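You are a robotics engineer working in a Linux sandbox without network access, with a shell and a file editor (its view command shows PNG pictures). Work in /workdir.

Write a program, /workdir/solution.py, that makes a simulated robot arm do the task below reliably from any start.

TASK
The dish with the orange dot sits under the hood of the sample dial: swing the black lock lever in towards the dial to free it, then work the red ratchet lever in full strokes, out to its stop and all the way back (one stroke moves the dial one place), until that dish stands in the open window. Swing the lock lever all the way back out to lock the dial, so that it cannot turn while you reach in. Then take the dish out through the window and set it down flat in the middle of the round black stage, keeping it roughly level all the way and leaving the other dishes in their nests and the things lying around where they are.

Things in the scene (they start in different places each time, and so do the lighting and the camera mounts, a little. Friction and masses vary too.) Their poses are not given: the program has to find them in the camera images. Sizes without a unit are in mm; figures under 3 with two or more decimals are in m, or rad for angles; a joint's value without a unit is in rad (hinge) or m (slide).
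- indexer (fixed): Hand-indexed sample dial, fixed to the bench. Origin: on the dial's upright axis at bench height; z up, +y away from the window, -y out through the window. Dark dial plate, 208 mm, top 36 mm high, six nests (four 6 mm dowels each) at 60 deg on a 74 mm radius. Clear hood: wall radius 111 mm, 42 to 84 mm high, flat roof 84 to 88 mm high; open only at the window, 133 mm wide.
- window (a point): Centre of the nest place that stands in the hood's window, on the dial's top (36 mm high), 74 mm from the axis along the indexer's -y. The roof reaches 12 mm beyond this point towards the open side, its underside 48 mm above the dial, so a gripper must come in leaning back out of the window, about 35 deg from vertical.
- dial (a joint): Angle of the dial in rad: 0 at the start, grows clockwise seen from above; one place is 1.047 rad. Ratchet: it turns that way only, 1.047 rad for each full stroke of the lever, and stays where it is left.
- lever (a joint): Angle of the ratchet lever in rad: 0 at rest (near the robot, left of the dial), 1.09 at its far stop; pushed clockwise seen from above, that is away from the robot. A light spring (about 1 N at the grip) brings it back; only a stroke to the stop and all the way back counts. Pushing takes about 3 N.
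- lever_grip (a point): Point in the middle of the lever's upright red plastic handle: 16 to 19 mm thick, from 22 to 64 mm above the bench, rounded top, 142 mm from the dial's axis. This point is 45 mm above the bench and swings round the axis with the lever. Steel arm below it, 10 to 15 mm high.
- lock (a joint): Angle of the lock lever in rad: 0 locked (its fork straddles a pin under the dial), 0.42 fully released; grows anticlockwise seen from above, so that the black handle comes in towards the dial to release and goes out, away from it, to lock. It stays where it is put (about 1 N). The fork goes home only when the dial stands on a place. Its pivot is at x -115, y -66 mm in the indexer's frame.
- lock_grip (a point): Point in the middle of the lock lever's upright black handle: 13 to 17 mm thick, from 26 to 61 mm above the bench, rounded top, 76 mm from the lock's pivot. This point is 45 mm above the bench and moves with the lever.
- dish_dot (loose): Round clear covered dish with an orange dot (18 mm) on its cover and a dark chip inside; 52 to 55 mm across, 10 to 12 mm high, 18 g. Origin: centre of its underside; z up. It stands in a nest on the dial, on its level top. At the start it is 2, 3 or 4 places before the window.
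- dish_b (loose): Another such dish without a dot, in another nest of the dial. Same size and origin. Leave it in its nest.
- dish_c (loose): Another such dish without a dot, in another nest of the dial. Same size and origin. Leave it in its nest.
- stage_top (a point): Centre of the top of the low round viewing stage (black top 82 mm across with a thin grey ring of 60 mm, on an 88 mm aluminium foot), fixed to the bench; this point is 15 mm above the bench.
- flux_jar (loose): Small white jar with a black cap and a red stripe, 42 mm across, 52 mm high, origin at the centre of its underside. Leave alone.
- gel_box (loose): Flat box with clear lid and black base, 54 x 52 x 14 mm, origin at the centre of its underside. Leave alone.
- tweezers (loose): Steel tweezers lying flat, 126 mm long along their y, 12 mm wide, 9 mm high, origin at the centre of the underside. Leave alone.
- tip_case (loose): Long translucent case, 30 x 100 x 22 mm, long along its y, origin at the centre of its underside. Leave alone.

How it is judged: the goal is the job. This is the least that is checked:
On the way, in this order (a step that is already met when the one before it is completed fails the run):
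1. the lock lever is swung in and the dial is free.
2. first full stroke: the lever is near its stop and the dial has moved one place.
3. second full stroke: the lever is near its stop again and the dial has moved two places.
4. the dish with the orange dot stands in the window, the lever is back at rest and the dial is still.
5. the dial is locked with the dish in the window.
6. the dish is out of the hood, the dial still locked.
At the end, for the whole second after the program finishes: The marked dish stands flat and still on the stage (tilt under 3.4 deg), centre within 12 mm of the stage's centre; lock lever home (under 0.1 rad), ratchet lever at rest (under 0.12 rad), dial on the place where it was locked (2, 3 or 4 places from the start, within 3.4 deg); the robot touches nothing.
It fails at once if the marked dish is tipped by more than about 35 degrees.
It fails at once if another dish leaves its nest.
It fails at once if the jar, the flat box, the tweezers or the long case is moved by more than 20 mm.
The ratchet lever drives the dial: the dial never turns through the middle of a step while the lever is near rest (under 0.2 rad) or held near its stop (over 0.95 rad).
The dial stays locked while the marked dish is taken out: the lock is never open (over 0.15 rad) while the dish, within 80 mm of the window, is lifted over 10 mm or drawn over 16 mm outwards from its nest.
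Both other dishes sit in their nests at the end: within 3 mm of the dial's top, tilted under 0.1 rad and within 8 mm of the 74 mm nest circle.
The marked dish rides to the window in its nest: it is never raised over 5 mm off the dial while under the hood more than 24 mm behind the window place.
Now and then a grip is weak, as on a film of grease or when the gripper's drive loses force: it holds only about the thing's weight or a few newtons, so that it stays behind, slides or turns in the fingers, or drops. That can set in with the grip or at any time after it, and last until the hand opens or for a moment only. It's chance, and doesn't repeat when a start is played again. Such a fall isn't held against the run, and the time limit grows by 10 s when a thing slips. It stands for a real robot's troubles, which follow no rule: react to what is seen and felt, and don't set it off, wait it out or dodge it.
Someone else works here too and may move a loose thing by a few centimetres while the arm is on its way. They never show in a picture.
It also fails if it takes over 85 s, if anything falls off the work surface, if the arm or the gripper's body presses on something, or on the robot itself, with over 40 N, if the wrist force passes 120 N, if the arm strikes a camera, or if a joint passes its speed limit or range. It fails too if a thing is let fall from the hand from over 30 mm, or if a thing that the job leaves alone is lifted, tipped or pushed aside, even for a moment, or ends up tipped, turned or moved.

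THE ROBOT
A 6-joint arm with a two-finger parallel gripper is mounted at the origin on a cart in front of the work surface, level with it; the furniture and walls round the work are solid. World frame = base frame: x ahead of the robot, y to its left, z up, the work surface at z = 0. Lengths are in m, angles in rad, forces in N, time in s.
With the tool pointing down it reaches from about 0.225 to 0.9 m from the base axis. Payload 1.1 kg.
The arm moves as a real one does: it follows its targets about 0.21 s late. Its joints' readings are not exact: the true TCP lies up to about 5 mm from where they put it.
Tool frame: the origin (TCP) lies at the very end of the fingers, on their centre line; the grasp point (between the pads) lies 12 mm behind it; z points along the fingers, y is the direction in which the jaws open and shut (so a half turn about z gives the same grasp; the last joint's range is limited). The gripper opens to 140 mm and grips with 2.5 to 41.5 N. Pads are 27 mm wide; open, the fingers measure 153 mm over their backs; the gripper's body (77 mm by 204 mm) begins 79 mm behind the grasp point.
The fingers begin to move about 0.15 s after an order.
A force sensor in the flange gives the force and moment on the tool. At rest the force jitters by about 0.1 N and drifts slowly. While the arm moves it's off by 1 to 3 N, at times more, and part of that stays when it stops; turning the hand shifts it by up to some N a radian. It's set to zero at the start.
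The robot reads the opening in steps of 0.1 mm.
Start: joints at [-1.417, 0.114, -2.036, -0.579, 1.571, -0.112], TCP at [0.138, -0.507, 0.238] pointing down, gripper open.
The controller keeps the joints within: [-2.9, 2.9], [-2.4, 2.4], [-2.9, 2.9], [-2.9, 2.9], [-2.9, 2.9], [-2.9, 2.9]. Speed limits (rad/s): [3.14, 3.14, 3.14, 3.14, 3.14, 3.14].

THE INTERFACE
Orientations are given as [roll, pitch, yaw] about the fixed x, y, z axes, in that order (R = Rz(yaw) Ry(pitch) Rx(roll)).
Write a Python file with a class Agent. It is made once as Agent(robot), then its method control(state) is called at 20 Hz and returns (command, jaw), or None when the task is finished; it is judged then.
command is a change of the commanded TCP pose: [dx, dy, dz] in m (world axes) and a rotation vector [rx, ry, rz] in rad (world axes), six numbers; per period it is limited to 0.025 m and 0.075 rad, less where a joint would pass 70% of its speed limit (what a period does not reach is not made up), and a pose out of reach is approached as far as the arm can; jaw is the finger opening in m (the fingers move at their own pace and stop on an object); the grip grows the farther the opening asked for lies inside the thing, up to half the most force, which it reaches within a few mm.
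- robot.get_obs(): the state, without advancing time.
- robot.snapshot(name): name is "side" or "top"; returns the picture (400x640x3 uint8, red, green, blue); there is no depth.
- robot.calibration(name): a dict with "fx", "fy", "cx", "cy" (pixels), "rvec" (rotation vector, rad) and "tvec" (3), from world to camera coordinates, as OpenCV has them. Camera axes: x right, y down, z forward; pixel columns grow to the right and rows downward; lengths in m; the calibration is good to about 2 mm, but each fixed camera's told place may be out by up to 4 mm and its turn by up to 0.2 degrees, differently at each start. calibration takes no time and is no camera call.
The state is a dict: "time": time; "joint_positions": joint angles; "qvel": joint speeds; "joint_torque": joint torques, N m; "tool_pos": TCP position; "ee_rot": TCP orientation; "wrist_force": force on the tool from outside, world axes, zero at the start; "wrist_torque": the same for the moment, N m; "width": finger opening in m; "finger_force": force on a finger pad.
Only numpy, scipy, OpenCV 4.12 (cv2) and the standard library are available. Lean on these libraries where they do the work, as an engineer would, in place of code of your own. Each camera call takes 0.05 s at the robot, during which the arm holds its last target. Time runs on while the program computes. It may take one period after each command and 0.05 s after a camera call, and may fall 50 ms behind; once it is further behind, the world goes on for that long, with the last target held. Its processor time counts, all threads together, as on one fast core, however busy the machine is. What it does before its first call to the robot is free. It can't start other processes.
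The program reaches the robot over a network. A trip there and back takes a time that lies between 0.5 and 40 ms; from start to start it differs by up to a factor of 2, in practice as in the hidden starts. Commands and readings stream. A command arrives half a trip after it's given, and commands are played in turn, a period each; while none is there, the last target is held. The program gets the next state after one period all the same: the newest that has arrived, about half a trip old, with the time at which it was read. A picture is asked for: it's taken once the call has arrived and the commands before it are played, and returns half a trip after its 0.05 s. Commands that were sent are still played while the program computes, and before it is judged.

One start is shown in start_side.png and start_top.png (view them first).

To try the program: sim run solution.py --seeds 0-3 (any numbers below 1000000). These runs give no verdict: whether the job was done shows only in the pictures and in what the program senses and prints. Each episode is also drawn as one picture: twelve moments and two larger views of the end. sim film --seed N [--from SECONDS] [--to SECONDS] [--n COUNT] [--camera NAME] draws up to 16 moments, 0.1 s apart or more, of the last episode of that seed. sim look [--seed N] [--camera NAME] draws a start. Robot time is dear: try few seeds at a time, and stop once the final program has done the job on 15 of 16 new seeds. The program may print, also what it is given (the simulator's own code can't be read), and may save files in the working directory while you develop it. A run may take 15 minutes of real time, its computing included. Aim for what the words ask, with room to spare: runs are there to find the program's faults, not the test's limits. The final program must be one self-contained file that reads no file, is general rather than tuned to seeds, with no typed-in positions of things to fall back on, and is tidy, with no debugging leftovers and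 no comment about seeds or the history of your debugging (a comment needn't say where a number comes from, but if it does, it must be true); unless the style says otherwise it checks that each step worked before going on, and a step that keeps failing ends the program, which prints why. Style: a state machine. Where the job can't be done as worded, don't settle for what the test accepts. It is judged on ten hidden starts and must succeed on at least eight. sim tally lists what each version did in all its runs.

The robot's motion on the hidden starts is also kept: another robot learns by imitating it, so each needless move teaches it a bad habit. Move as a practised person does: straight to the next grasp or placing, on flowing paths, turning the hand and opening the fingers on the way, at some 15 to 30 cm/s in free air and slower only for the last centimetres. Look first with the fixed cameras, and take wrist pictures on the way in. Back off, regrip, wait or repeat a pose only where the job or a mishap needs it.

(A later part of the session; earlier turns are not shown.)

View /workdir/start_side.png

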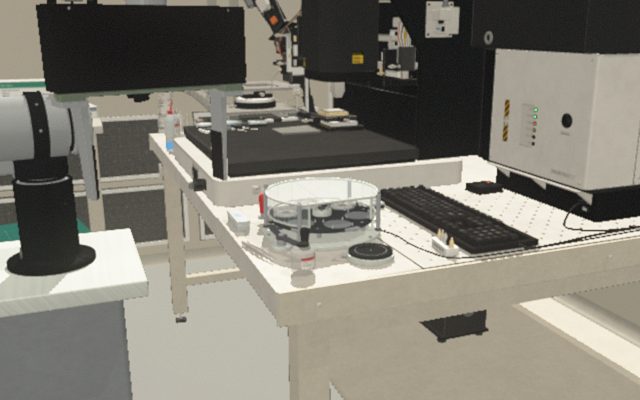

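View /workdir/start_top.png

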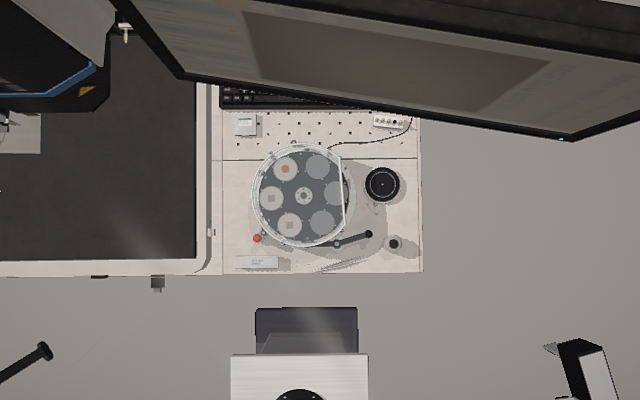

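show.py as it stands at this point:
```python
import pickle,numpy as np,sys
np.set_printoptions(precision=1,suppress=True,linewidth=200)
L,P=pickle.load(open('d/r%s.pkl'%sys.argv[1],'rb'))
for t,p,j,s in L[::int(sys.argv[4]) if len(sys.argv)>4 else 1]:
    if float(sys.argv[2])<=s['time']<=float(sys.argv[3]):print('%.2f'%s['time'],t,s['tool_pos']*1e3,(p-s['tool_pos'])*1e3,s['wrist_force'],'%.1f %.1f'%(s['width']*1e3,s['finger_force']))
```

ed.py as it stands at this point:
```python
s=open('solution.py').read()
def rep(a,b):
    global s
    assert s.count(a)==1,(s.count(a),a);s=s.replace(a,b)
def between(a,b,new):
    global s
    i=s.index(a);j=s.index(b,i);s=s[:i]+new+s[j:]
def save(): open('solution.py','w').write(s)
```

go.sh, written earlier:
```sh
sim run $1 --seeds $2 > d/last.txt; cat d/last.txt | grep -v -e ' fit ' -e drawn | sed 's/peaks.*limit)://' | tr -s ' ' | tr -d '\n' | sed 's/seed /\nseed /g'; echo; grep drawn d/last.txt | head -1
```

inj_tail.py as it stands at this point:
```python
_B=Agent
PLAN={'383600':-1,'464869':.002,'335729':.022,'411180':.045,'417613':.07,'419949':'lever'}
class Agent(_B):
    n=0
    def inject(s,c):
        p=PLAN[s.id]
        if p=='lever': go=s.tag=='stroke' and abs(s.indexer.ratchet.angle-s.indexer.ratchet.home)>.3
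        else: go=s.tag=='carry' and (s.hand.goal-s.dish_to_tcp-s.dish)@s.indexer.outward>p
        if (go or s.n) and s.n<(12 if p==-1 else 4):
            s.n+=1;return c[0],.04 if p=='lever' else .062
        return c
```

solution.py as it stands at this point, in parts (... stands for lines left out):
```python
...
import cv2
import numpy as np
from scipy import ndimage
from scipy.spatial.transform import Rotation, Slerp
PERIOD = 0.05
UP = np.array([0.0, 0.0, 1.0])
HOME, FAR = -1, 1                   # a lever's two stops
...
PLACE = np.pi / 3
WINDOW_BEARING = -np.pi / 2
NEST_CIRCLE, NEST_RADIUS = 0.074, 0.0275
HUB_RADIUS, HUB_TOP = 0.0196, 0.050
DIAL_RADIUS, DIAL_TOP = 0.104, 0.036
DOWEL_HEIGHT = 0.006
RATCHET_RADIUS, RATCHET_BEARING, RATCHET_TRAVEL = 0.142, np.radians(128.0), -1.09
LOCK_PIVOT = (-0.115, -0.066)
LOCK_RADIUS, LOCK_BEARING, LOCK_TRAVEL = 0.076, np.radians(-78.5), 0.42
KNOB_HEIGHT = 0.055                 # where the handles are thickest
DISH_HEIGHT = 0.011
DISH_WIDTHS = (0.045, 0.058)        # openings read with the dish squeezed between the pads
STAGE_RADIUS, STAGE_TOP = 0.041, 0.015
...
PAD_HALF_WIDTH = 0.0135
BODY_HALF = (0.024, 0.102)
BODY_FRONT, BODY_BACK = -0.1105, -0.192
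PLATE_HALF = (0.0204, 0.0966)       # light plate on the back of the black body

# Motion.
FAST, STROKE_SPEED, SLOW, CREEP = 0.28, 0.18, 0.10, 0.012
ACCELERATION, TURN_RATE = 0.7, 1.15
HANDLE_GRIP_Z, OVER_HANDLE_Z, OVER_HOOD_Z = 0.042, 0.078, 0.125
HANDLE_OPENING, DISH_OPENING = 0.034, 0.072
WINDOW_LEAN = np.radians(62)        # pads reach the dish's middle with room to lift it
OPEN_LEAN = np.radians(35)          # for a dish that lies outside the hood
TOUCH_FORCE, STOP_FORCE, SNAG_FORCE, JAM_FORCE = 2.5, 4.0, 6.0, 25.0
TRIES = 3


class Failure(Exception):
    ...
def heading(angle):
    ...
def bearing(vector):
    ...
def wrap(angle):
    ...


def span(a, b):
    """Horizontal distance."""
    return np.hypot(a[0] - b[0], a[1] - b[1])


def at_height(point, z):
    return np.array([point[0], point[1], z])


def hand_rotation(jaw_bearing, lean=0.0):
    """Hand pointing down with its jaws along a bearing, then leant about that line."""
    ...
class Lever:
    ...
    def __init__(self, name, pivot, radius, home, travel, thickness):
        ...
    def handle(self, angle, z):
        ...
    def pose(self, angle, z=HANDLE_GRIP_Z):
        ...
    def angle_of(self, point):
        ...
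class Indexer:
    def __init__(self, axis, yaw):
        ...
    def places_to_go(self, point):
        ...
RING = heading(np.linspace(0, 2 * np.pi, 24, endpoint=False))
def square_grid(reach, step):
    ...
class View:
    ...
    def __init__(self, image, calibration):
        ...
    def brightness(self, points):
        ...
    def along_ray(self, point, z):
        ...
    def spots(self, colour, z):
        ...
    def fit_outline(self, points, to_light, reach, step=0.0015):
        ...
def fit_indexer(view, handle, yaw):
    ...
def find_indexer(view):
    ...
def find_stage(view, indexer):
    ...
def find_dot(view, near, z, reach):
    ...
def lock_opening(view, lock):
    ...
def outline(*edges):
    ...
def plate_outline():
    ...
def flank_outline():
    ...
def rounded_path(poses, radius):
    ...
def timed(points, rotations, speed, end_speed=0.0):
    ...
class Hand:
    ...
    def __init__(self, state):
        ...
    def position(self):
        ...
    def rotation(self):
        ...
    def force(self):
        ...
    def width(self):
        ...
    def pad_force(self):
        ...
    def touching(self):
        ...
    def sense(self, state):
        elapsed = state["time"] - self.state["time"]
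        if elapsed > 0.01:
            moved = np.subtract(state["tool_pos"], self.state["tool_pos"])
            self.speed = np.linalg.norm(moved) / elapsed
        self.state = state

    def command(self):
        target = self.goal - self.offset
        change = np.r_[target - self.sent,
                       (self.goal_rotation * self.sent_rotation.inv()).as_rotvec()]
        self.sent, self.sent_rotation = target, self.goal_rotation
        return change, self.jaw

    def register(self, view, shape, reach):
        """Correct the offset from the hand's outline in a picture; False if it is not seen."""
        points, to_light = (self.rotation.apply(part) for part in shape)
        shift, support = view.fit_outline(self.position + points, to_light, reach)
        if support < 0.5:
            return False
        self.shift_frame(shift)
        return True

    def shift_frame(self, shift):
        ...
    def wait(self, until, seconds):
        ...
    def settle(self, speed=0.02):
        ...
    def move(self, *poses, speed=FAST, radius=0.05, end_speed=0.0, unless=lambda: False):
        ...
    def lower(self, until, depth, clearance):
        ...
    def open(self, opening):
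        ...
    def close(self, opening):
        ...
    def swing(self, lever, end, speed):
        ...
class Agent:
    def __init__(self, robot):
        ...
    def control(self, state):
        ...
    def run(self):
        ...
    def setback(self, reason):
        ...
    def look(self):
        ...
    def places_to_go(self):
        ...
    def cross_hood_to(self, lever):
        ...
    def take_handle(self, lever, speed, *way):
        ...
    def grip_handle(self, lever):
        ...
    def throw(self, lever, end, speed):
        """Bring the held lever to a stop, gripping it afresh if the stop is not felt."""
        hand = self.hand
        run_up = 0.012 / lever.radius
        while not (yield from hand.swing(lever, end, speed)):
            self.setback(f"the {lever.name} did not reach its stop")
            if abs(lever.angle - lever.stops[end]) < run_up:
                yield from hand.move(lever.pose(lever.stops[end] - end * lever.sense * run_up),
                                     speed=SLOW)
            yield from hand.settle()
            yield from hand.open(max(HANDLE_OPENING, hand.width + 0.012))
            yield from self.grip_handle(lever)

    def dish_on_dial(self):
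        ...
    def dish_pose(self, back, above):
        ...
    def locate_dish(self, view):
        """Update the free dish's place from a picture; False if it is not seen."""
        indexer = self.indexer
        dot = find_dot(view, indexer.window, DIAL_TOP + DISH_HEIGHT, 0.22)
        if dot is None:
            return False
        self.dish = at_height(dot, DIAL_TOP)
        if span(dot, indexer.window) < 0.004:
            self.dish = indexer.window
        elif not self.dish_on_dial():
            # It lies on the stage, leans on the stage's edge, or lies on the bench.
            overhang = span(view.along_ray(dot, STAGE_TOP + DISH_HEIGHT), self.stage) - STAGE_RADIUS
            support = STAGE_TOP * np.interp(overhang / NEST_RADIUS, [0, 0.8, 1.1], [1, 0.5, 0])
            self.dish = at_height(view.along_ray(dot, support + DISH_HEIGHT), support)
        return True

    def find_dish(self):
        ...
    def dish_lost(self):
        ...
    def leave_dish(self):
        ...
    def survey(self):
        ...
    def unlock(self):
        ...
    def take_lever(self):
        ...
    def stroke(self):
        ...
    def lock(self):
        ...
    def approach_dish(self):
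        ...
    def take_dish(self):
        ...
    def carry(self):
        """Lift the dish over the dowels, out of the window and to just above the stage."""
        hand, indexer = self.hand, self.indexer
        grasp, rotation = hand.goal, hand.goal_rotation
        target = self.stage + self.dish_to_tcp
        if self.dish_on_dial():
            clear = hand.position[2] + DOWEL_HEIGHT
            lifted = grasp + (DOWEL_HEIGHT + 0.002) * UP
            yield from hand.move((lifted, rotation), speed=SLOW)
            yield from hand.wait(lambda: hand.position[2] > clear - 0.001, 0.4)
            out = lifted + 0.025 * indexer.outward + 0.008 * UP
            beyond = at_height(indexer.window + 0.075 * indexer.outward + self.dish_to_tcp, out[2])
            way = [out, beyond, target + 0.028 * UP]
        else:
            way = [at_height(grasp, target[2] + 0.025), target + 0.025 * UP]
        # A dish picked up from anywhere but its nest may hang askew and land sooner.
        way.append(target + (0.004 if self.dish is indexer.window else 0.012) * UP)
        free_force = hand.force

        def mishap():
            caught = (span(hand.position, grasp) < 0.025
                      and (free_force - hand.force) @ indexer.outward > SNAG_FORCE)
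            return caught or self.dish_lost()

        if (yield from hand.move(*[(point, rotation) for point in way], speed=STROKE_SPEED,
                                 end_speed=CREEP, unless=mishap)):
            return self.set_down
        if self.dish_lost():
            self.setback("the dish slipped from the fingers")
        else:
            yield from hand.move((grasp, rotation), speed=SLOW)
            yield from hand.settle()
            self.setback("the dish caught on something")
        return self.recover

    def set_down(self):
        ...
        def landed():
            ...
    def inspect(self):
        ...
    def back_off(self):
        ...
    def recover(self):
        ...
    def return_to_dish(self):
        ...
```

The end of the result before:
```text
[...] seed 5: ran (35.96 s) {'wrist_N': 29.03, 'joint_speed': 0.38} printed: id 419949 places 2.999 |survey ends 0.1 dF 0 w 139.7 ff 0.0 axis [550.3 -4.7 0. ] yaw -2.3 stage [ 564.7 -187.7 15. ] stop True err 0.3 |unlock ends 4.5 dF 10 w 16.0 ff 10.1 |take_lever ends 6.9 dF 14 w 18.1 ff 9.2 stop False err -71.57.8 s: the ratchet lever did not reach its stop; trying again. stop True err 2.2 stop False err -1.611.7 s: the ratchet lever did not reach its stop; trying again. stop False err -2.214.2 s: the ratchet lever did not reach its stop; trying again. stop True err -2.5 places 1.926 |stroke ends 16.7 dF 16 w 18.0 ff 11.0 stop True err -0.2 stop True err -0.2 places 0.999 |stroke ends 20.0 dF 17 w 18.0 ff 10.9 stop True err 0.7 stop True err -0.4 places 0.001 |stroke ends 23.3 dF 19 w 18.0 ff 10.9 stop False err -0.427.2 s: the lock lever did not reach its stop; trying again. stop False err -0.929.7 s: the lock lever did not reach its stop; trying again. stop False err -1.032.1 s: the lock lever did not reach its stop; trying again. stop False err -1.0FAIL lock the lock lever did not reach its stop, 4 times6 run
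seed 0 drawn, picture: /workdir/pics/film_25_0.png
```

```bash
cd /workdir; python3 show.py 419949 7.5 9.6; python3 show.py 335729 24.2 25.2 2; python3 show.py 335729 27.1 28 2; sim film --seed 2 --from 21.6 --to 28.2 --n 12
```

```text
7.51 stroke [507.3 126.7  44.5] [37.7  8.2 -2.5] [-2.5  0.6  7.7] 18.0 10.8
7.56 stroke [514.8 128.8  44.5] [38.3  6.  -2.5] [-2.7  0.1  8. ] 18.0 10.8
7.61 stroke [522.4 130.5  44.5] [38.8  3.9 -2.5] [-2.1 -1.1  7.1] 18.0 10.8
7.66 stroke [530.2 131.8  44.5] [39.   1.7 -2.5] [-2.5 -0.1  7.1] 18.0 10.8
7.71 stroke [537.3 132.7  43.7] [39.9 -0.5 -1.7] [-0.2 -1.3  0.9] 22.8 0.5
7.76 stroke [544.2 133.4  42.9] [-0.1  1.5 -0.9] [-0.4 -0.2  0.6] 31.5 0.9
7.81 stroke [551.5 133.6  42.3] [-7.4  1.3 -0.3] [-0.7 -0.7  0.2] 37.0 1.0
7.86 stroke [557.4 133.6  42.4] [-13.3   1.3  -0.4] [ 2.5 -1.  -0.4] 39.0 0.4
7.91 stroke [558.2 133.6  42.3] [-14.    1.2  -0.3] [-0.1 -0.6  1.3] 35.0 0.8
7.96 stroke [556.6 133.7  41.8] [-12.4   1.2   0.2] [-0.3  1.5  0.2] 26.4 0.9
8.01 stroke [554.8 133.5  41.7] [-10.6   1.3   0.3] [0.6 1.5 0.1] 20.9 0.8
8.06 stroke [553.5 133.5  41.8] [-9.4  1.4  0.2] [ 0.9  1.  -0.3] 18.9 0.6
8.11 stroke [553.  133.2  42.1] [-8.8  1.6 -0.1] [1.1 0.  0.1] 23.6 0.4
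8.16 stroke [552.8 133.2  42.3] [-8.6  1.7 -0.3] [0.7 0.  0.3] 32.4 0.5
8.21 stroke [552.6 133.1  42.5] [-8.5  1.7 -0.5] [ 0.4 -0.5  0.4] 41.3 0.5
8.26 stroke [552.5 133.1  42.5] [-8.3  1.7 -0.5] [ 0.7 -0.1  0.1] 45.1 0.4
8.31 stroke [552.5 133.1  42.6] [-8.3  1.7 -0.6] [ 0.7 -0.4 -0.1] 46.4 0.4
8.36 stroke [552.4 133.1  42.6] [-8.3  1.7 -0.6] [ 0.8 -0.2 -0. ] 46.8 0.4
8.41 stroke [552.3 133.4  42.6] [-8.1  1.4 -0.6] [ 0.7  1.7 -0.4] 42.2 0.6
8.46 stroke [552.3 133.6  42.6] [-8.1  1.3 -0.6] [ 0.7  1.7 -0.5] 33.6 0.6
8.51 stroke [552.3 133.7  42.7] [-8.1  1.2 -0.7] [ 1.1  1.  -0.2] 24.2 0.5
8.56 stroke [552.4 133.7  42.7] [-8.2  1.2 -0.7] [ 1.   1.3 -0.2] 20.0 0.6
8.61 stroke [552.3 133.7  42.7] [-8.2  1.1 -0.7] [ 1.2  1.2 -0.1] 18.6 1.5
8.66 stroke [552.3 133.7  42.7] [-8.2  1.1 -0.7] [ 0.6  1.3 -0.2] 18.1 8.1
8.71 stroke [552.3 133.7  42.7] [-7.4  1.1 -0.7] [ 0.8  1.1 -0. ] 18.1 10.3
8.76 stroke [552.3 133.7  42.7] [-5.2  1.2 -0.7] [ 0.8  1.1 -0.1] 18.0 10.8
8.81 stroke [552.3 133.7  42.7] [-1.4  1.2 -0.7] [0.8 1.4 0. ] 18.0 10.9
8.86 stroke [552.4 133.7  42.7] [ 3.8  1.1 -0.7] [ 0.5  1.2 -0.7] 18.0 10.9
8.91 stroke [552.8 133.7  42.7] [10.   0.6 -0.7] [ 0.4  0.5 -2.3] 18.0 10.9
8.96 stroke [554.4 133.7  42.7] [16.2 -0.3 -0.7] [-1.4 -0.4 -0.2] 18.0 10.9
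9.01 stroke [557.2 133.6  42.7] [21.2 -1.6 -0.7] [-1.2 -1.9 -1.2] 18.0 10.9
9.06 stroke [561.3 133.3  42.7] [24.8 -3.1 -0.7] [-1.  -2.  -0.8] 18.0 10.9
9.11 stroke [566.6 132.7  42.7] [27.1 -4.8 -0.7] [-1.2 -1.6 -0.2] 18.0 10.9
9.16 stroke [572.7 131.8  42.7] [27.8 -6.4 -0.7] [-1.5 -3.   0.9] 18.0 10.9
9.21 stroke [579.4 130.6  42.6] [26.4 -7.3 -0.6] [-2.  -3.7  0.1] 18.0 10.9
9.26 stroke [586.4 128.8  42.6] [23.3 -7.3 -0.6] [-1.8 -4.5  0.9] 18.0 10.9
9.31 stroke [593.3 126.8  42.6] [18.9 -6.5 -0.6] [-1.8 -5.3  2. ] 18.0 10.9
9.36 stroke [599.8 124.5  42.6] [13.6 -4.7 -0.6] [-1.7 -5.3  3. ] 18.0 10.9
9.41 stroke [605.4 122.2  42.5] [ 8.5 -2.7 -0.5] [-2.5 -6.7  2.1] 18.0 10.9
9.46 stroke [610.  120.1  42.5] [ 4.4 -0.9 -0.5] [-3.1 -7.1  3.1] 18.0 10.9
9.51 stroke [613.4 118.5  42.4] [ 1.6  0.4 -0.4] [-8.2 -7.6  8.2] 18.0 11.3
9.56 stroke [614.9 118.1  42.1] [-0.8  1.2 -0.1] [-12.1  -4.9  10.9] 18.0 11.6
24.21 take_dish [ 546.2 -116.8   14.7] [-0.6  6.5  1.9] [ 2.7 -3.1 -1.8] 58.6 1.4
24.31 carry [ 546.3 -117.5   14.5] [-0.7  7.1  2.9] [ 1.  -6.5 -1.9] 49.5 23.4
24.41 carry [ 546.3 -117.5   14.5] [-0.7  6.7  9.5] [ 1.2 -6.6 -1.6] 49.5 23.4
24.51 carry [ 546.  -117.5   14.8] [-0.   2.  21.2] [ 3.6 -7.4 -7.4] 49.5 23.9
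24.61 carry [ 543.6 -118.7   16.8] [  3.5 -11.8  26.9] [  7.7 -10.2 -22.4] 49.5 27.3
24.71 carry [ 542.3 -121.6   23.8] [  6.2 -26.2  20.3] [-2.2 -2.9 -2.3] 49.5 21.3
24.81 carry [ 546.5 -130.6   34.1] [-1.7  8.2 -6.6] [-0.1 -0.4 -0.9] 49.5 20.7
24.91 carry [ 548.3 -136.9   35.7] [ -3.1  21.1 -14.2] [-0.1 -1.  -0.5] 49.5 20.7
25.01 carry [ 546.8 -133.8   30. ] [ -1.2  22.8 -12.8] [-0.4 -0.4 -1.3] 49.5 20.7
25.11 carry [ 545.7 -127.6   23.4] [-0.2 17.2 -6.7] [-0.3 -1.  -1.7] 49.5 20.8
27.16 take_dish [ 548.  -119.7   16.5] [-0.8  8.8  0.4] [-0.3 -0.9 -0.6] 49.7 21.0
27.26 carry [ 548.  -119.7   16.3] [-0.8  8.7  3.9] [-0.9 -1.   0.1] 49.5 20.8
27.36 carry [ 548.  -119.7   16.4] [-0.7  7.1 13.8] [-0.6 -1.  -0.6] 49.5 20.8
27.46 carry [ 547.1 -119.7   18.1] [ 0.7 -3.  24.4] [ 2.3 -4.4 -8.4] 49.5 22.9
27.56 carry [ 545.5 -121.2   23.9] [  3.2 -18.6  21.8] [ 0.7 -2.3 -2.6] 49.5 21.4
27.66 carry [ 548.1 -127.9   34.9] [  1.5 -29.6  10.8] [-0.5 -0.5 -1. ] 49.5 20.7
27.76 carry [ 549.8 -140.9   41.4] [  0.4 -29.9   0.2] [-0.2  0.2 -0.8] 49.5 20.7
27.86 carry [ 551.  -156.5   44.1] [ -0.6 -16.6  -9.9] [-0.7 -0.6 -0.8] 49.5 20.8
27.96 set_down [ 551.8 -169.9   41.8] [-1.4 -3.2 -9.7] [ 0.5 -0.9 -1.1] 49.5 20.8
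picture: /workdir/pics/part_0_2.png
```

View /workdir/pics/part_0_2.png

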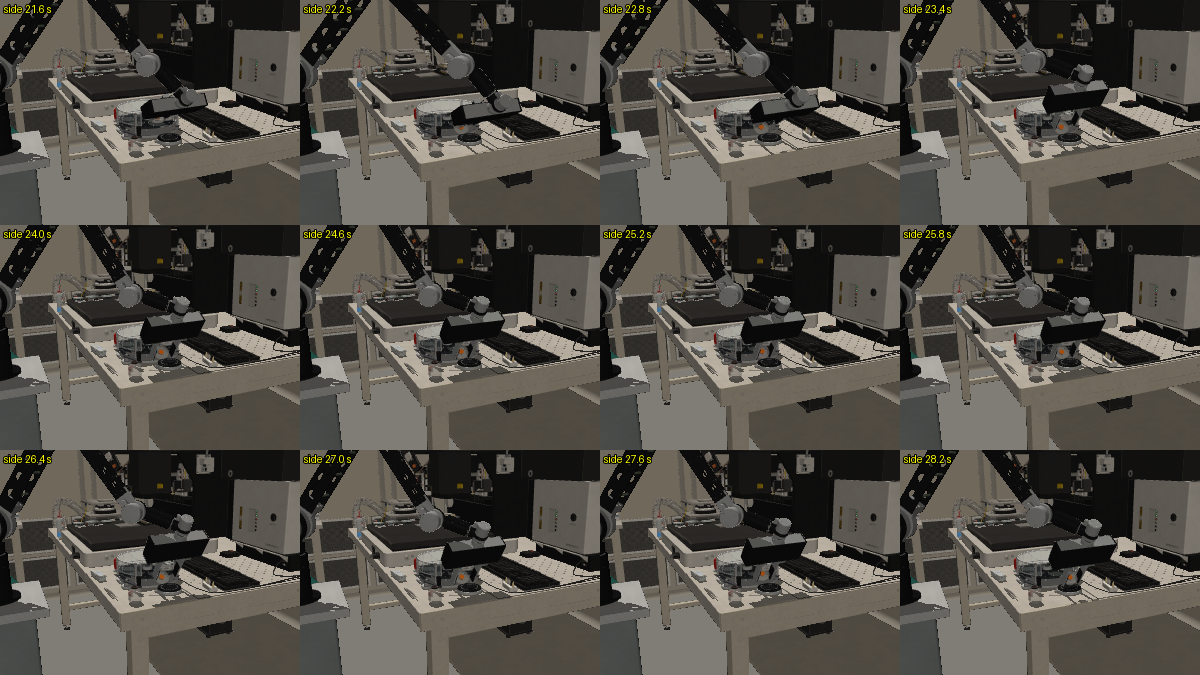

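```bash
cd /workdir; sim film --seed 5 --from 9.1 --to 10.2 --n 12 --camera top; python3 show.py 419949 9.5 10.2
```

```text
picture: /workdir/pics/part_1_5.png
9.51 stroke [613.4 118.5  42.4] [ 1.6  0.4 -0.4] [-8.2 -7.6  8.2] 18.0 11.3
9.56 stroke [614.9 118.1  42.1] [-0.8  1.2 -0.1] [-12.1  -4.9  10.9] 18.0 11.6
9.61 stroke [615.7 118.3  41.8] [-3.8  2.1  0.2] [-13.5  -3.3  12.1] 18.0 11.7
9.66 stroke [616.3 118.5  41.6] [-7.9  3.6  0.4] [-14.3  -2.7  12. ] 18.0 11.8
9.71 stroke [616.5 118.6  41.4] [-13.2   5.7   0.6] [-14.   -1.9  11.5] 18.1 11.8
9.76 stroke [616.5 118.7  41.4] [-19.8   8.2   0.6] [-13.3  -2.   11.9] 18.1 11.7
9.81 stroke [615.9 119.   41.4] [-27.   10.3   0.6] [-10.1  -2.2   9.1] 18.0 11.3
9.86 stroke [614.4 119.7  41.5] [-33.4  11.6   0.5] [-2.  -2.5  2.3] 18.0 10.7
9.91 stroke [611.8 121.1  41.6] [-38.7  11.9   0.4] [ 1.7 -0.8 -1.7] 18.0 10.9
9.96 stroke [607.3 123.1  41.6] [-42.4  10.9   0.4] [ 1.4  0.5 -1.9] 18.0 10.9
10.01 stroke [601.5 125.5  41.7] [-44.7   9.2   0.3] [ 2.2  1.4 -1.2] 18.0 10.9
10.06 stroke [594.8 128.   41.7] [-46.1   6.9   0.3] [ 2.6  2.  -1.9] 18.0 10.9
10.11 stroke [587.6 130.2  41.7] [-47.    4.5   0.3] [ 3.2  4.1 -2.6] 18.0 10.9
10.16 stroke [580.  132.1  41.8] [-47.6   1.8   0.2] [ 1.8  5.4 -3.1] 18.0 10.9
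```

```bash
cd /workdir; python3 - <<'E'
import cv2,numpy as np,pickle
from solution import *
L,P=pickle.load(open('d/r419949.pkl','rb'));v=View(P[0][1],P[0][2]);I=find_indexer(v)
im=cv2.imread('pics/part_1_5.png').astype(float);H,W=im.shape[0]//3,im.shape[1]//4;print(H,W)
for k in range(12):
    t=im[k//4*H:(k//4+1)*H,k%4*W:(k%4+1)*W];w=np.clip(t[...,2]-t[...,0]-20,0,None)*(t[...,1]-t[...,0]>8)
    m=np.zeros_like(w);m[int(.35*H):int(.5*H),int(.38*W):int(.52*W)]=1;w*=m
    print(round(9.1+k*.1,1),np.round(ndimage.center_of_mass(w),2),w.sum())
E
```

```text
225 300
9.1 [ 94.72 124.39] 1344.0
9.2 [ 93.54 125.37] 1348.0
9.3 [ 92.47 126.68] 1327.0
9.4 [ 91.56 127.94] 1335.0
9.5 [ 91.04 128.84] 1345.0
9.6 [ 90.94 129.05] 1331.0
9.7 [ 90.95 129.07] 1343.0
9.8 [ 90.95 129.07] 1343.0
9.9 [ 90.92 129.08] 1346.0
10.0 [ 90.92 129.08] 1346.0
10.1 [ 90.91 129.08] 1347.0
10.2 [ 90.92 129.13] 1343.0
```

```bash
cd /workdir; python3 - <<'E'
from ed import *
between("    def command(self):","    def register(",'''    def command(self):
        """The next step towards the goal, small enough for the controller to play in full."""
        step = capped(self.goal - self.offset - self.sent, MAX_STEP)
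        turn = capped((self.goal_rotation * self.sent_rotation.inv()).as_rotvec(), MAX_TURN)
        self.sent = self.sent + step
        self.sent_rotation = Rotation.from_rotvec(turn) * self.sent_rotation
        return np.r_[step, turn], self.jaw

''')
rep("def at_height(",'''def capped(vector, length):
    return vector * length / max(np.linalg.norm(vector), length)


def at_height(''')
rep("ACCELERATION, TURN_RATE = 0.7, 1.15\n","ACCELERATION, TURN_RATE = 0.7, 1.15\nMAX_STEP, MAX_TURN = 0.018, 0.065   # per period\n")
rep("run_up = 0.012 / lever.radius","run_up = 0.003 / lever.radius       # within the ratchet's free play")
rep("if abs(lever.angle - lever.stops[end]) < run_up:","if end * lever.sense * (lever.stops[end] - lever.angle) < run_up:")
rep('''            # It lies on the stage, leans on the stage's edge, or lies on the bench.
            overhang = span(view.along_ray(dot, STAGE_TOP + DISH_HEIGHT), self.stage) - STAGE_RADIUS
            support = STAGE_TOP * np.interp(overhang / NEST_RADIUS, [0, 0.8, 1.1], [1, 0.5, 0])
''','''            # It lies on the stage or the bench, or leans on the stage's or the dial's edge.
            dot = view.along_ray(dot, STAGE_TOP + DISH_HEIGHT)
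            off_stage = (span(dot, self.stage) - STAGE_RADIUS) / NEST_RADIUS
            off_dial = (span(dot, indexer.axis) - DIAL_RADIUS) / NEST_RADIUS
            support = max(STAGE_TOP * np.interp(off_stage, [0, 0.8, 1.1], [1, 0.5, 0]),
                          DIAL_TOP * np.interp(off_dial, [0, 1.1], [1, 0]))
''')
rep('''            way = [at_height(grasp, target[2] + 0.025), target + 0.025 * UP]
''','''            beside_dial = span(self.dish, indexer.axis) < DIAL_RADIUS + 0.035
            out = grasp + 0.015 * UP + 0.015 * beside_dial * indexer.outward
            way = [out, target + 0.025 * UP]
''')
rep('''            return caught or self.dish_lost()
''','''            weak = span(hand.position, grasp) < 0.005 and hand.pad_force < WEAK_GRIP
            return caught or weak or self.dish_lost()
''')
rep('''        if self.dish_lost():
            self.setback("the dish slipped''','''        if hand.width < DISH_WIDTHS[0]:
            self.setback("the dish slipped''')
rep('"the dish caught on something"','"the dish was caught or weakly held, and is put back"')
rep("TRIES = 3\n","WEAK_GRIP = 6.0\nTRIES = 3\n")
save()
E
sed -i "s/'464869':.002/'464869':.008/; s/'335729':.022/'335729':.024/" inj_tail.py
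cat solution.py dbg_tail.py inj_tail.py > inj.py; sh go.sh inj.py 0-5 | sed -E '/seed 5/!s/printed.*approach_dish/ /'
```

```text

seed 0: ran (30.12 s, 0.05 s of it while the program computed) {'wrist_N': 19.37, 'joint_speed': 0.41}   ends 22.4 dF 7 w 72.0 ff 0.0 |take_dish ends 24.1 dF 6 w 49.5 ff 20.8 dish_to_tcp [ 0.2 5.6 13.1] 24.7 s: the dish was caught or weakly held, and is put back; trying again. |carry ends 24.7 dF 1 w 62.1 ff 0.0 |recover ends 24.9 dF 1 w 70.1 ff 0.0 dish-window [0. 0. 0.] |return_to_dish ends 24.9 dF 0 w 70.1 ff 0.0 |take_dish ends 25.8 dF 3 w 49.5 ff 20.8 dish_to_tcp [ 0.2 5.2 13.1] |carry ends 27.3 dF 4 w 49.4 ff 20.8 |set_down ends 28.7 dF 11 w 72.0 ff 0.0 |inspect ends 28.8 dF 0 w 72.0 ff 0.0 DONE [ 1.2 -0.9 0. ]
seed 1: ran (28.66 s) {'wrist_N': 19.12, 'joint_speed': 0.42}   ends 19.1 dF 9 w 72.0 ff 0.0 |take_dish ends 20.8 dF 6 w 49.5 ff 20.8 dish_to_tcp [-0.1 5.6 13.1] 21.8 s: the dish slipped from the fingers; trying again. |carry ends 21.8 dF 1 w 42.9 ff 0.0 |recover ends 22.3 dF 2 w 71.9 ff 0.0 dish-window [ 0.3 -5.7 0. ] |return_to_dish ends 22.3 dF 0 w 71.9 ff 0.0 |take_dish ends 23.6 dF 1 w 49.7 ff 20.8 dish_to_tcp [-0.1 5.2 13. ] |carry ends 24.9 dF 2 w 49.7 ff 20.7 |set_down ends 27.3 dF 9 w 72.0 ff 0.0 |inspect ends 27.3 dF 0 w 72.0 ff 0.0 DONE [ 0.8 -4.9 0. ]
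seed 2: ran (39.06 s) {'wrist_N': 23.99, 'joint_speed': 0.42}   ends 19.2 dF 8 w 72.0 ff 0.0 |take_dish ends 20.9 dF 6 w 49.5 ff 20.8 dish_to_tcp [-0.3 5.6 13.1] 22.0 s: the dish slipped from the fingers; trying again. |carry ends 22.0 dF 2 w 42.9 ff 0.0 |recover ends 22.5 dF 2 w 71.9 ff 0.0 dish-window [ 0.8 -46.5 -19.7] |return_to_dish ends 23.2 dF 1 w 72.0 ff 0.0 |take_dish ends 24.4 dF 30 w 49.5 ff 24.9 dish_to_tcp [-0.5 9.3 10.5] 25.0 s: the dish was caught or weakly held, and is put back; trying again. |carry ends 25.0 dF 28 w 49.4 ff 24.9 |recover ends 25.5 dF 12 w 72.0 ff 0.4 dish-window [ 7.4 -46.8 -20.6] |return_to_dish ends 25.9 dF 2 w 72.0 ff 0.0 |take_dish ends 27.0 dF 6 w 49.5 ff 24.2 dish_to_tcp [-0.5 9. 9.2] 27.8 s: the dish was caught or weakly held, and is put back; trying again. |carry ends 27.8 dF 5 w 49.5 ff 21.4 |recover ends 28.1 dF 3 w 70.8 ff 0.0 dish-window [ 9. -47.2 -21.2] |return_to_dish ends 28.5 dF 1 w 72.0 ff 0.0 |take_dish ends 29.6 dF 6 w 49.5 ff 23.9 dish_to_tcp [-0.5 9.2 9. ] |carry ends 30.3 dF 5 w 49.5 ff 20.8 |set_down ends 32.9 dF 8 w 72.0 ff 0.0 32.9 s: the dish is not in the middle of the stage; trying again. |inspect ends 32.9 dF 0 w 72.0 ff 0.0 |return_to_dish ends 33.7 dF 1 w 72.0 ff 0.0 |take_dish ends 34.8 dF 1 w 49.7 ff 20.8 dish_to_tcp [-0.6 10. 8.9] |carry ends 35.2 dF 2 w 49.7 ff 20.7 |set_down ends 37.7 dF 15 w 72.0 ff 0.0 |inspect ends 37.7 dF 0 w 72.0 ff 0.0 DONE [ 0.7 -0.9 0. ]
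seed 3: ran (30.22 s) {'wrist_N': 18.87, 'joint_speed': 0.42}   ends 19.1 dF 7 w 72.0 ff 0.0 |take_dish ends 20.8 dF 7 w 49.5 ff 20.8 dish_to_tcp [-0.1 5.6 13.2] 22.0 s: the dish slipped from the fingers; trying again. |carry ends 22.0 dF 1 w 42.9 ff 0.0 |recover ends 22.5 dF 3 w 71.9 ff 0.0 dish-window [ -1. -55.7 -29.1] |return_to_dish ends 23.3 dF 1 w 72.0 ff 0.0 |take_dish ends 24.4 dF 1 w 49.4 ff 20.8 dish_to_tcp [-0.1 10.1 8.8] |carry ends 25.1 dF 8 w 49.5 ff 20.8 |set_down ends 26.7 dF 13 w 72.0 ff 0.0 26.8 s: the marked dish is not seen; trying again. 27.5 s: the marked dish is not seen; trying again. 28.2 s: the marked dish is not seen; trying again. FAIL inspect the marked dish is not seen, 4 times
seed 4: ran (33.32 s) {'wrist_N': 19.39, 'joint_speed': 0.42}   ends 22.3 dF 9 w 72.0 ff 0.0 |take_dish ends 24.0 dF 6 w 49.5 ff 20.8 dish_to_tcp [ 0.4 5.6 13.2] |carry ends 25.3 dF 2 w 48.5 ff 0.0 |set_down ends 27.0 dF 9 w 72.0 ff 0.0 27.1 s: the dish is not in the middle of the stage; trying again. |inspect ends 27.1 dF 0 w 72.0 ff 0.0 |return_to_dish ends 27.8 dF 2 w 72.0 ff 0.0 |take_dish ends 28.9 dF 2 w 49.5 ff 20.8 dish_to_tcp [ 0.7 10. 8.9] |carry ends 29.5 dF 3 w 49.5 ff 20.7 |set_down ends 31.9 dF 14 w 72.0 ff 0.0 |inspect ends 32.0 dF 0 w 72.0 ff 0.0 DONE [ 0.8 -0.9 0. ]
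seed 5: ran (29.87 s) {'wrist_N': 13.05, 'joint_speed': 0.4} printed: id 419949 places 2.999 |survey ends 0.1 dF 0 w 139.7 ff 0.0 axis [550.3 -4.7 0. ] yaw -2.3 stage [ 564.7 -187.7 15. ] stop True err 0.3 |unlock ends 4.5 dF 10 w 16.0 ff 10.1 |take_lever ends 6.9 dF 14 w 18.1 ff 9.2 stop False err -71.57.8 s: the ratchet lever did not reach its stop; trying again. stop True err 0.9 stop True err -1.7 places 2.009 |stroke ends 11.7 dF 10 w 18.0 ff 11.1 stop True err 0.8 stop True err -0.9 places 1.008 |stroke ends 15.0 dF 7 w 18.0 ff 11.2 stop True err 0.4 stop True err -0.3 places 0.008 |stroke ends 18.2 dF 8 w 18.0 ff 11.1 stop True err -0.3 |lock ends 21.6 dF 12 w 16.0 ff 10.0 lock 0.02 |approach_dish ends 23.8 dF 9 w 72.0 ff 0.0 |take_dish ends 25.5 dF 7 w 49.5 ff 20.8 dish_to_tcp [ 0.2 5.6 13.2] |carry ends 26.9 dF 1 w 49.5 ff 20.8 |set_down ends 28.5 dF 12 w 72.0 ff 0.0 |inspect ends 28.5 dF 0 w 72.0 ff 0.0 DONE [ 0.7 -0.2 0. ]6 run
seed 0 drawn, picture: /workdir/pics/film_31_0.png
```

```bash
cd /workdir; python3 show.py 411180 23.8 26.3 2;python3 show.py 335729 23.5 24.5 ; python3 - <<'E'
import pickle,cv2,numpy as np
R=[]
for i,ks in(('411180',[6,7,-2]),('335729',[6,7,9])):
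    L,P=pickle.load(open(f'd/r{i}.pkl','rb'));print([p[0] for p in P])
    R.append(np.hstack([cv2.resize(P[k][1][140:230,320:430,::-1],None,fx=4,fy=4,interpolation=cv2.INTER_CUBIC) for k in ks]+[cv2.resize(P[-1][1][200:290,320:430,::-1],None,fx=4,fy=4,interpolation=cv2.INTER_CUBIC)]))
cv2.imwrite('d/S.png',np.vstack(R))
E
```

View /workdir/d/S.png

```text
23.86 take_dish [ 515.5 -156.8   20.5] [ 0.2  4.9 -6.2] [ 0.2 -0.2 -0.1] 72.0 0.0
23.96 take_dish [ 515.6 -154.2   17.7] [ 0.1  2.4 -4.6] [ 0.3 -0.6  0.4] 72.0 0.0
24.06 take_dish [ 515.9 -153.4   16.2] [-0.2  1.5 -3.1] [ 0.5 -0.8  0.2] 72.0 0.0
24.16 take_dish [ 515.9 -153.1   15. ] [-0.2  1.2 -1.9] [ 0.2 -1.  -0.2] 72.0 0.0
24.26 take_dish [ 515.9 -152.9   14.4] [-0.2  1.  -1.3] [-0.1 -0.6  0.2] 58.5 0.0
24.36 carry [ 515.9 -152.9   14.2] [-0.2  0.4 -0.5] [-0.3 -0.7  0.5] 49.4 20.8
24.46 carry [ 515.9 -152.9   14.1] [ 0.2 -4.5  4.2] [-0.4 -0.5  0.8] 49.4 20.8
24.56 carry [ 515.6 -152.8   14.2] [  3.3 -14.8  12.5] [ 0.1 -0.1  0.2] 49.4 20.7
24.66 carry [ 515.3 -155.5   16.9] [ 11.3 -25.6  17.9] [-0.2  0.  -0.4] 49.4 20.8
24.76 carry [ 516.5 -162.4   22.6] [ 19.8 -32.1  18.4] [-5.5  3.8  0.2] 49.4 20.8
24.86 carry [ 522.1 -172.9   29.5] [ 22.5 -32.8  13.4] [-1.6  4.4  1.8] 49.4 20.8
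24.96 carry [ 533.6 -188.4   38.6] [ 12.7 -19.5  -2.9] [-0.3 -0.8  1.3] 49.5 20.7
25.06 set_down [ 541.4 -199.4   41.5] [ 4.9 -8.4 -7.9] [ 0.5 -0.   1. ] 49.5 20.8
25.16 set_down [ 544.3 -204.6   38.6] [ 2.  -3.2 -6.1] [ 0.3 -0.9 -0.4] 49.5 20.7
25.26 set_down [ 544.9 -206.3   35.3] [ 1.4 -1.5 -4. ] [ 0.5 -0.9 -0.5] 49.5 20.7
25.36 set_down [ 545.3 -207.1   33.6] [ 0.9 -0.7 -3.5] [ 0.6 -0.9  0.1] 49.5 20.7
25.46 set_down [ 545.6 -207.6   32.5] [ 0.6 -0.2 -3.6] [ 0.1 -0.5  0.2] 49.5 20.8
25.56 set_down [ 546.  -208.    31.6] [0.3 0.1 0.6] [-3.6  0.6  8. ] 49.5 20.7
25.66 set_down [ 546.  -208.1   31.5] [0.3 0.3 0.7] [-5.6  1.3 11.1] 49.4 20.8
25.76 set_down [ 546.1 -208.4   31.5] [0.2 0.5 0.7] [-0.1 -0.5  0.4] 54.1 0.0
25.86 set_down [ 546.3 -208.5   31.7] [-0.   0.5  0.8] [ 0.3 -0.8  0. ] 68.8 0.0
25.96 set_down [ 546.3 -208.5   32. ] [ 0.  -0.8  2.3] [ 0.2 -0.7 -0.3] 71.6 0.0
26.06 set_down [ 546.2 -208.5   32.9] [ 0.1 -3.3  5. ] [ 0.3 -0.4 -1. ] 72.0 0.0
26.16 set_down [ 546.5 -209.4   35.4] [-0.1 -6.2  7.9] [ 0.7 -0.2  0.1] 72.0 0.0
26.26 set_down [ 546.6 -211.4   38.6] [-0.2 -9.2 11.9] [ 0.6 -0.1  0.4] 72.0 0.0
23.51 take_dish [ 545.9 -129.    49.5] [ -1.5  11.4 -18.9] [-0.5 -1.5  0.3] 72.0 0.0
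23.56 take_dish [ 545.9 -127.7   46.5] [ -1.6  13.3 -18.7] [ 0.5 -1.1 -0.3] 72.0 0.0
23.61 take_dish [ 545.6 -125.8   42.8] [ -1.5  13.8 -16.6] [ 0.6 -0.9 -0.6] 72.0 0.0
23.66 take_dish [ 545.2 -123.4   38.9] [ -1.1  12.5 -13.4] [ 0.1 -1.3 -1.2] 72.0 0.0
23.71 take_dish [ 544.7 -120.7   35.2] [ -0.6   9.9 -10.2] [-0.2 -1.  -0.9] 72.0 0.0
23.76 take_dish [ 544.2 -118.    32. ] [-0.2  7.2 -7.7] [-0.5 -0.6 -0.8] 72.0 0.0
23.81 take_dish [ 543.9 -115.8   29.7] [ 0.1  4.9 -6. ] [-0.6 -1.5 -0.4] 72.0 0.0
23.86 take_dish [ 543.9 -114.2   28.1] [ 0.2  3.4 -5. ] [ 0.4 -1.  -0.3] 72.0 0.0
23.91 take_dish [ 544.  -113.2   27.1] [ 0.1  2.4 -4.5] [-0.3 -0.8 -0.3] 72.0 0.0
23.96 take_dish [ 544.1 -112.7   26.2] [-0.1  1.8 -3.7] [-0.1 -0.8 -0.6] 72.0 0.0
24.01 take_dish [ 544.3 -112.4   25.5] [-0.2  1.5 -3. ] [-0.  -0.7 -1. ] 72.0 0.0
24.06 take_dish [ 544.3 -112.2   24.9] [-0.3  1.3 -2.4] [-0.1 -0.9 -0.4] 72.0 0.0
24.11 take_dish [ 544.3 -112.    24.4] [-0.2  1.2 -1.9] [ 0.1 -0.6 -0.4] 72.0 0.0
24.16 take_dish [ 544.5 -112.    24.2] [-0.5  1.1 -1.6] [ 3.1 -1.7 -1.2] 67.2 1.1
24.21 take_dish [ 545.4 -112.1   24.3] [-1.3  1.3 -1.8] [13.3 -1.4 -8.5] 58.6 8.0
24.26 take_dish [ 548.2 -112.2   25.1] [-4.2  1.4 -2.5] [ 23.7   1.3 -19.3] 50.3 21.5
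24.31 take_dish [ 549.  -112.2   25.2] [-4.9  1.4 -2.7] [13.7 -1.4 -7.5] 49.5 24.7
24.36 carry [ 549.1 -112.3   25.3] [-5.   0.9 -2.2] [14.2 -1.3 -6.8] 49.5 24.9
24.41 carry [ 549.1 -112.3   25.3] [-4.9 -0.9 -0.5] [14.  -1.5 -6.7] 49.5 24.9
24.46 carry [ 549.1 -112.3   25.3] [-4.7 -3.9  2.2] [14.  -1.1 -6.7] 49.5 24.9
['survey', 'survey', 'unlock', 'stroke', 'stroke', 'approach_dish', 'recover', 'inspect', 'inspect', 'inspect', 'inspect', 'side']
['survey', 'survey', 'unlock', 'stroke', 'stroke', 'approach_dish', 'recover', 'recover', 'recover', 'inspect', 'inspect', 'side']
```

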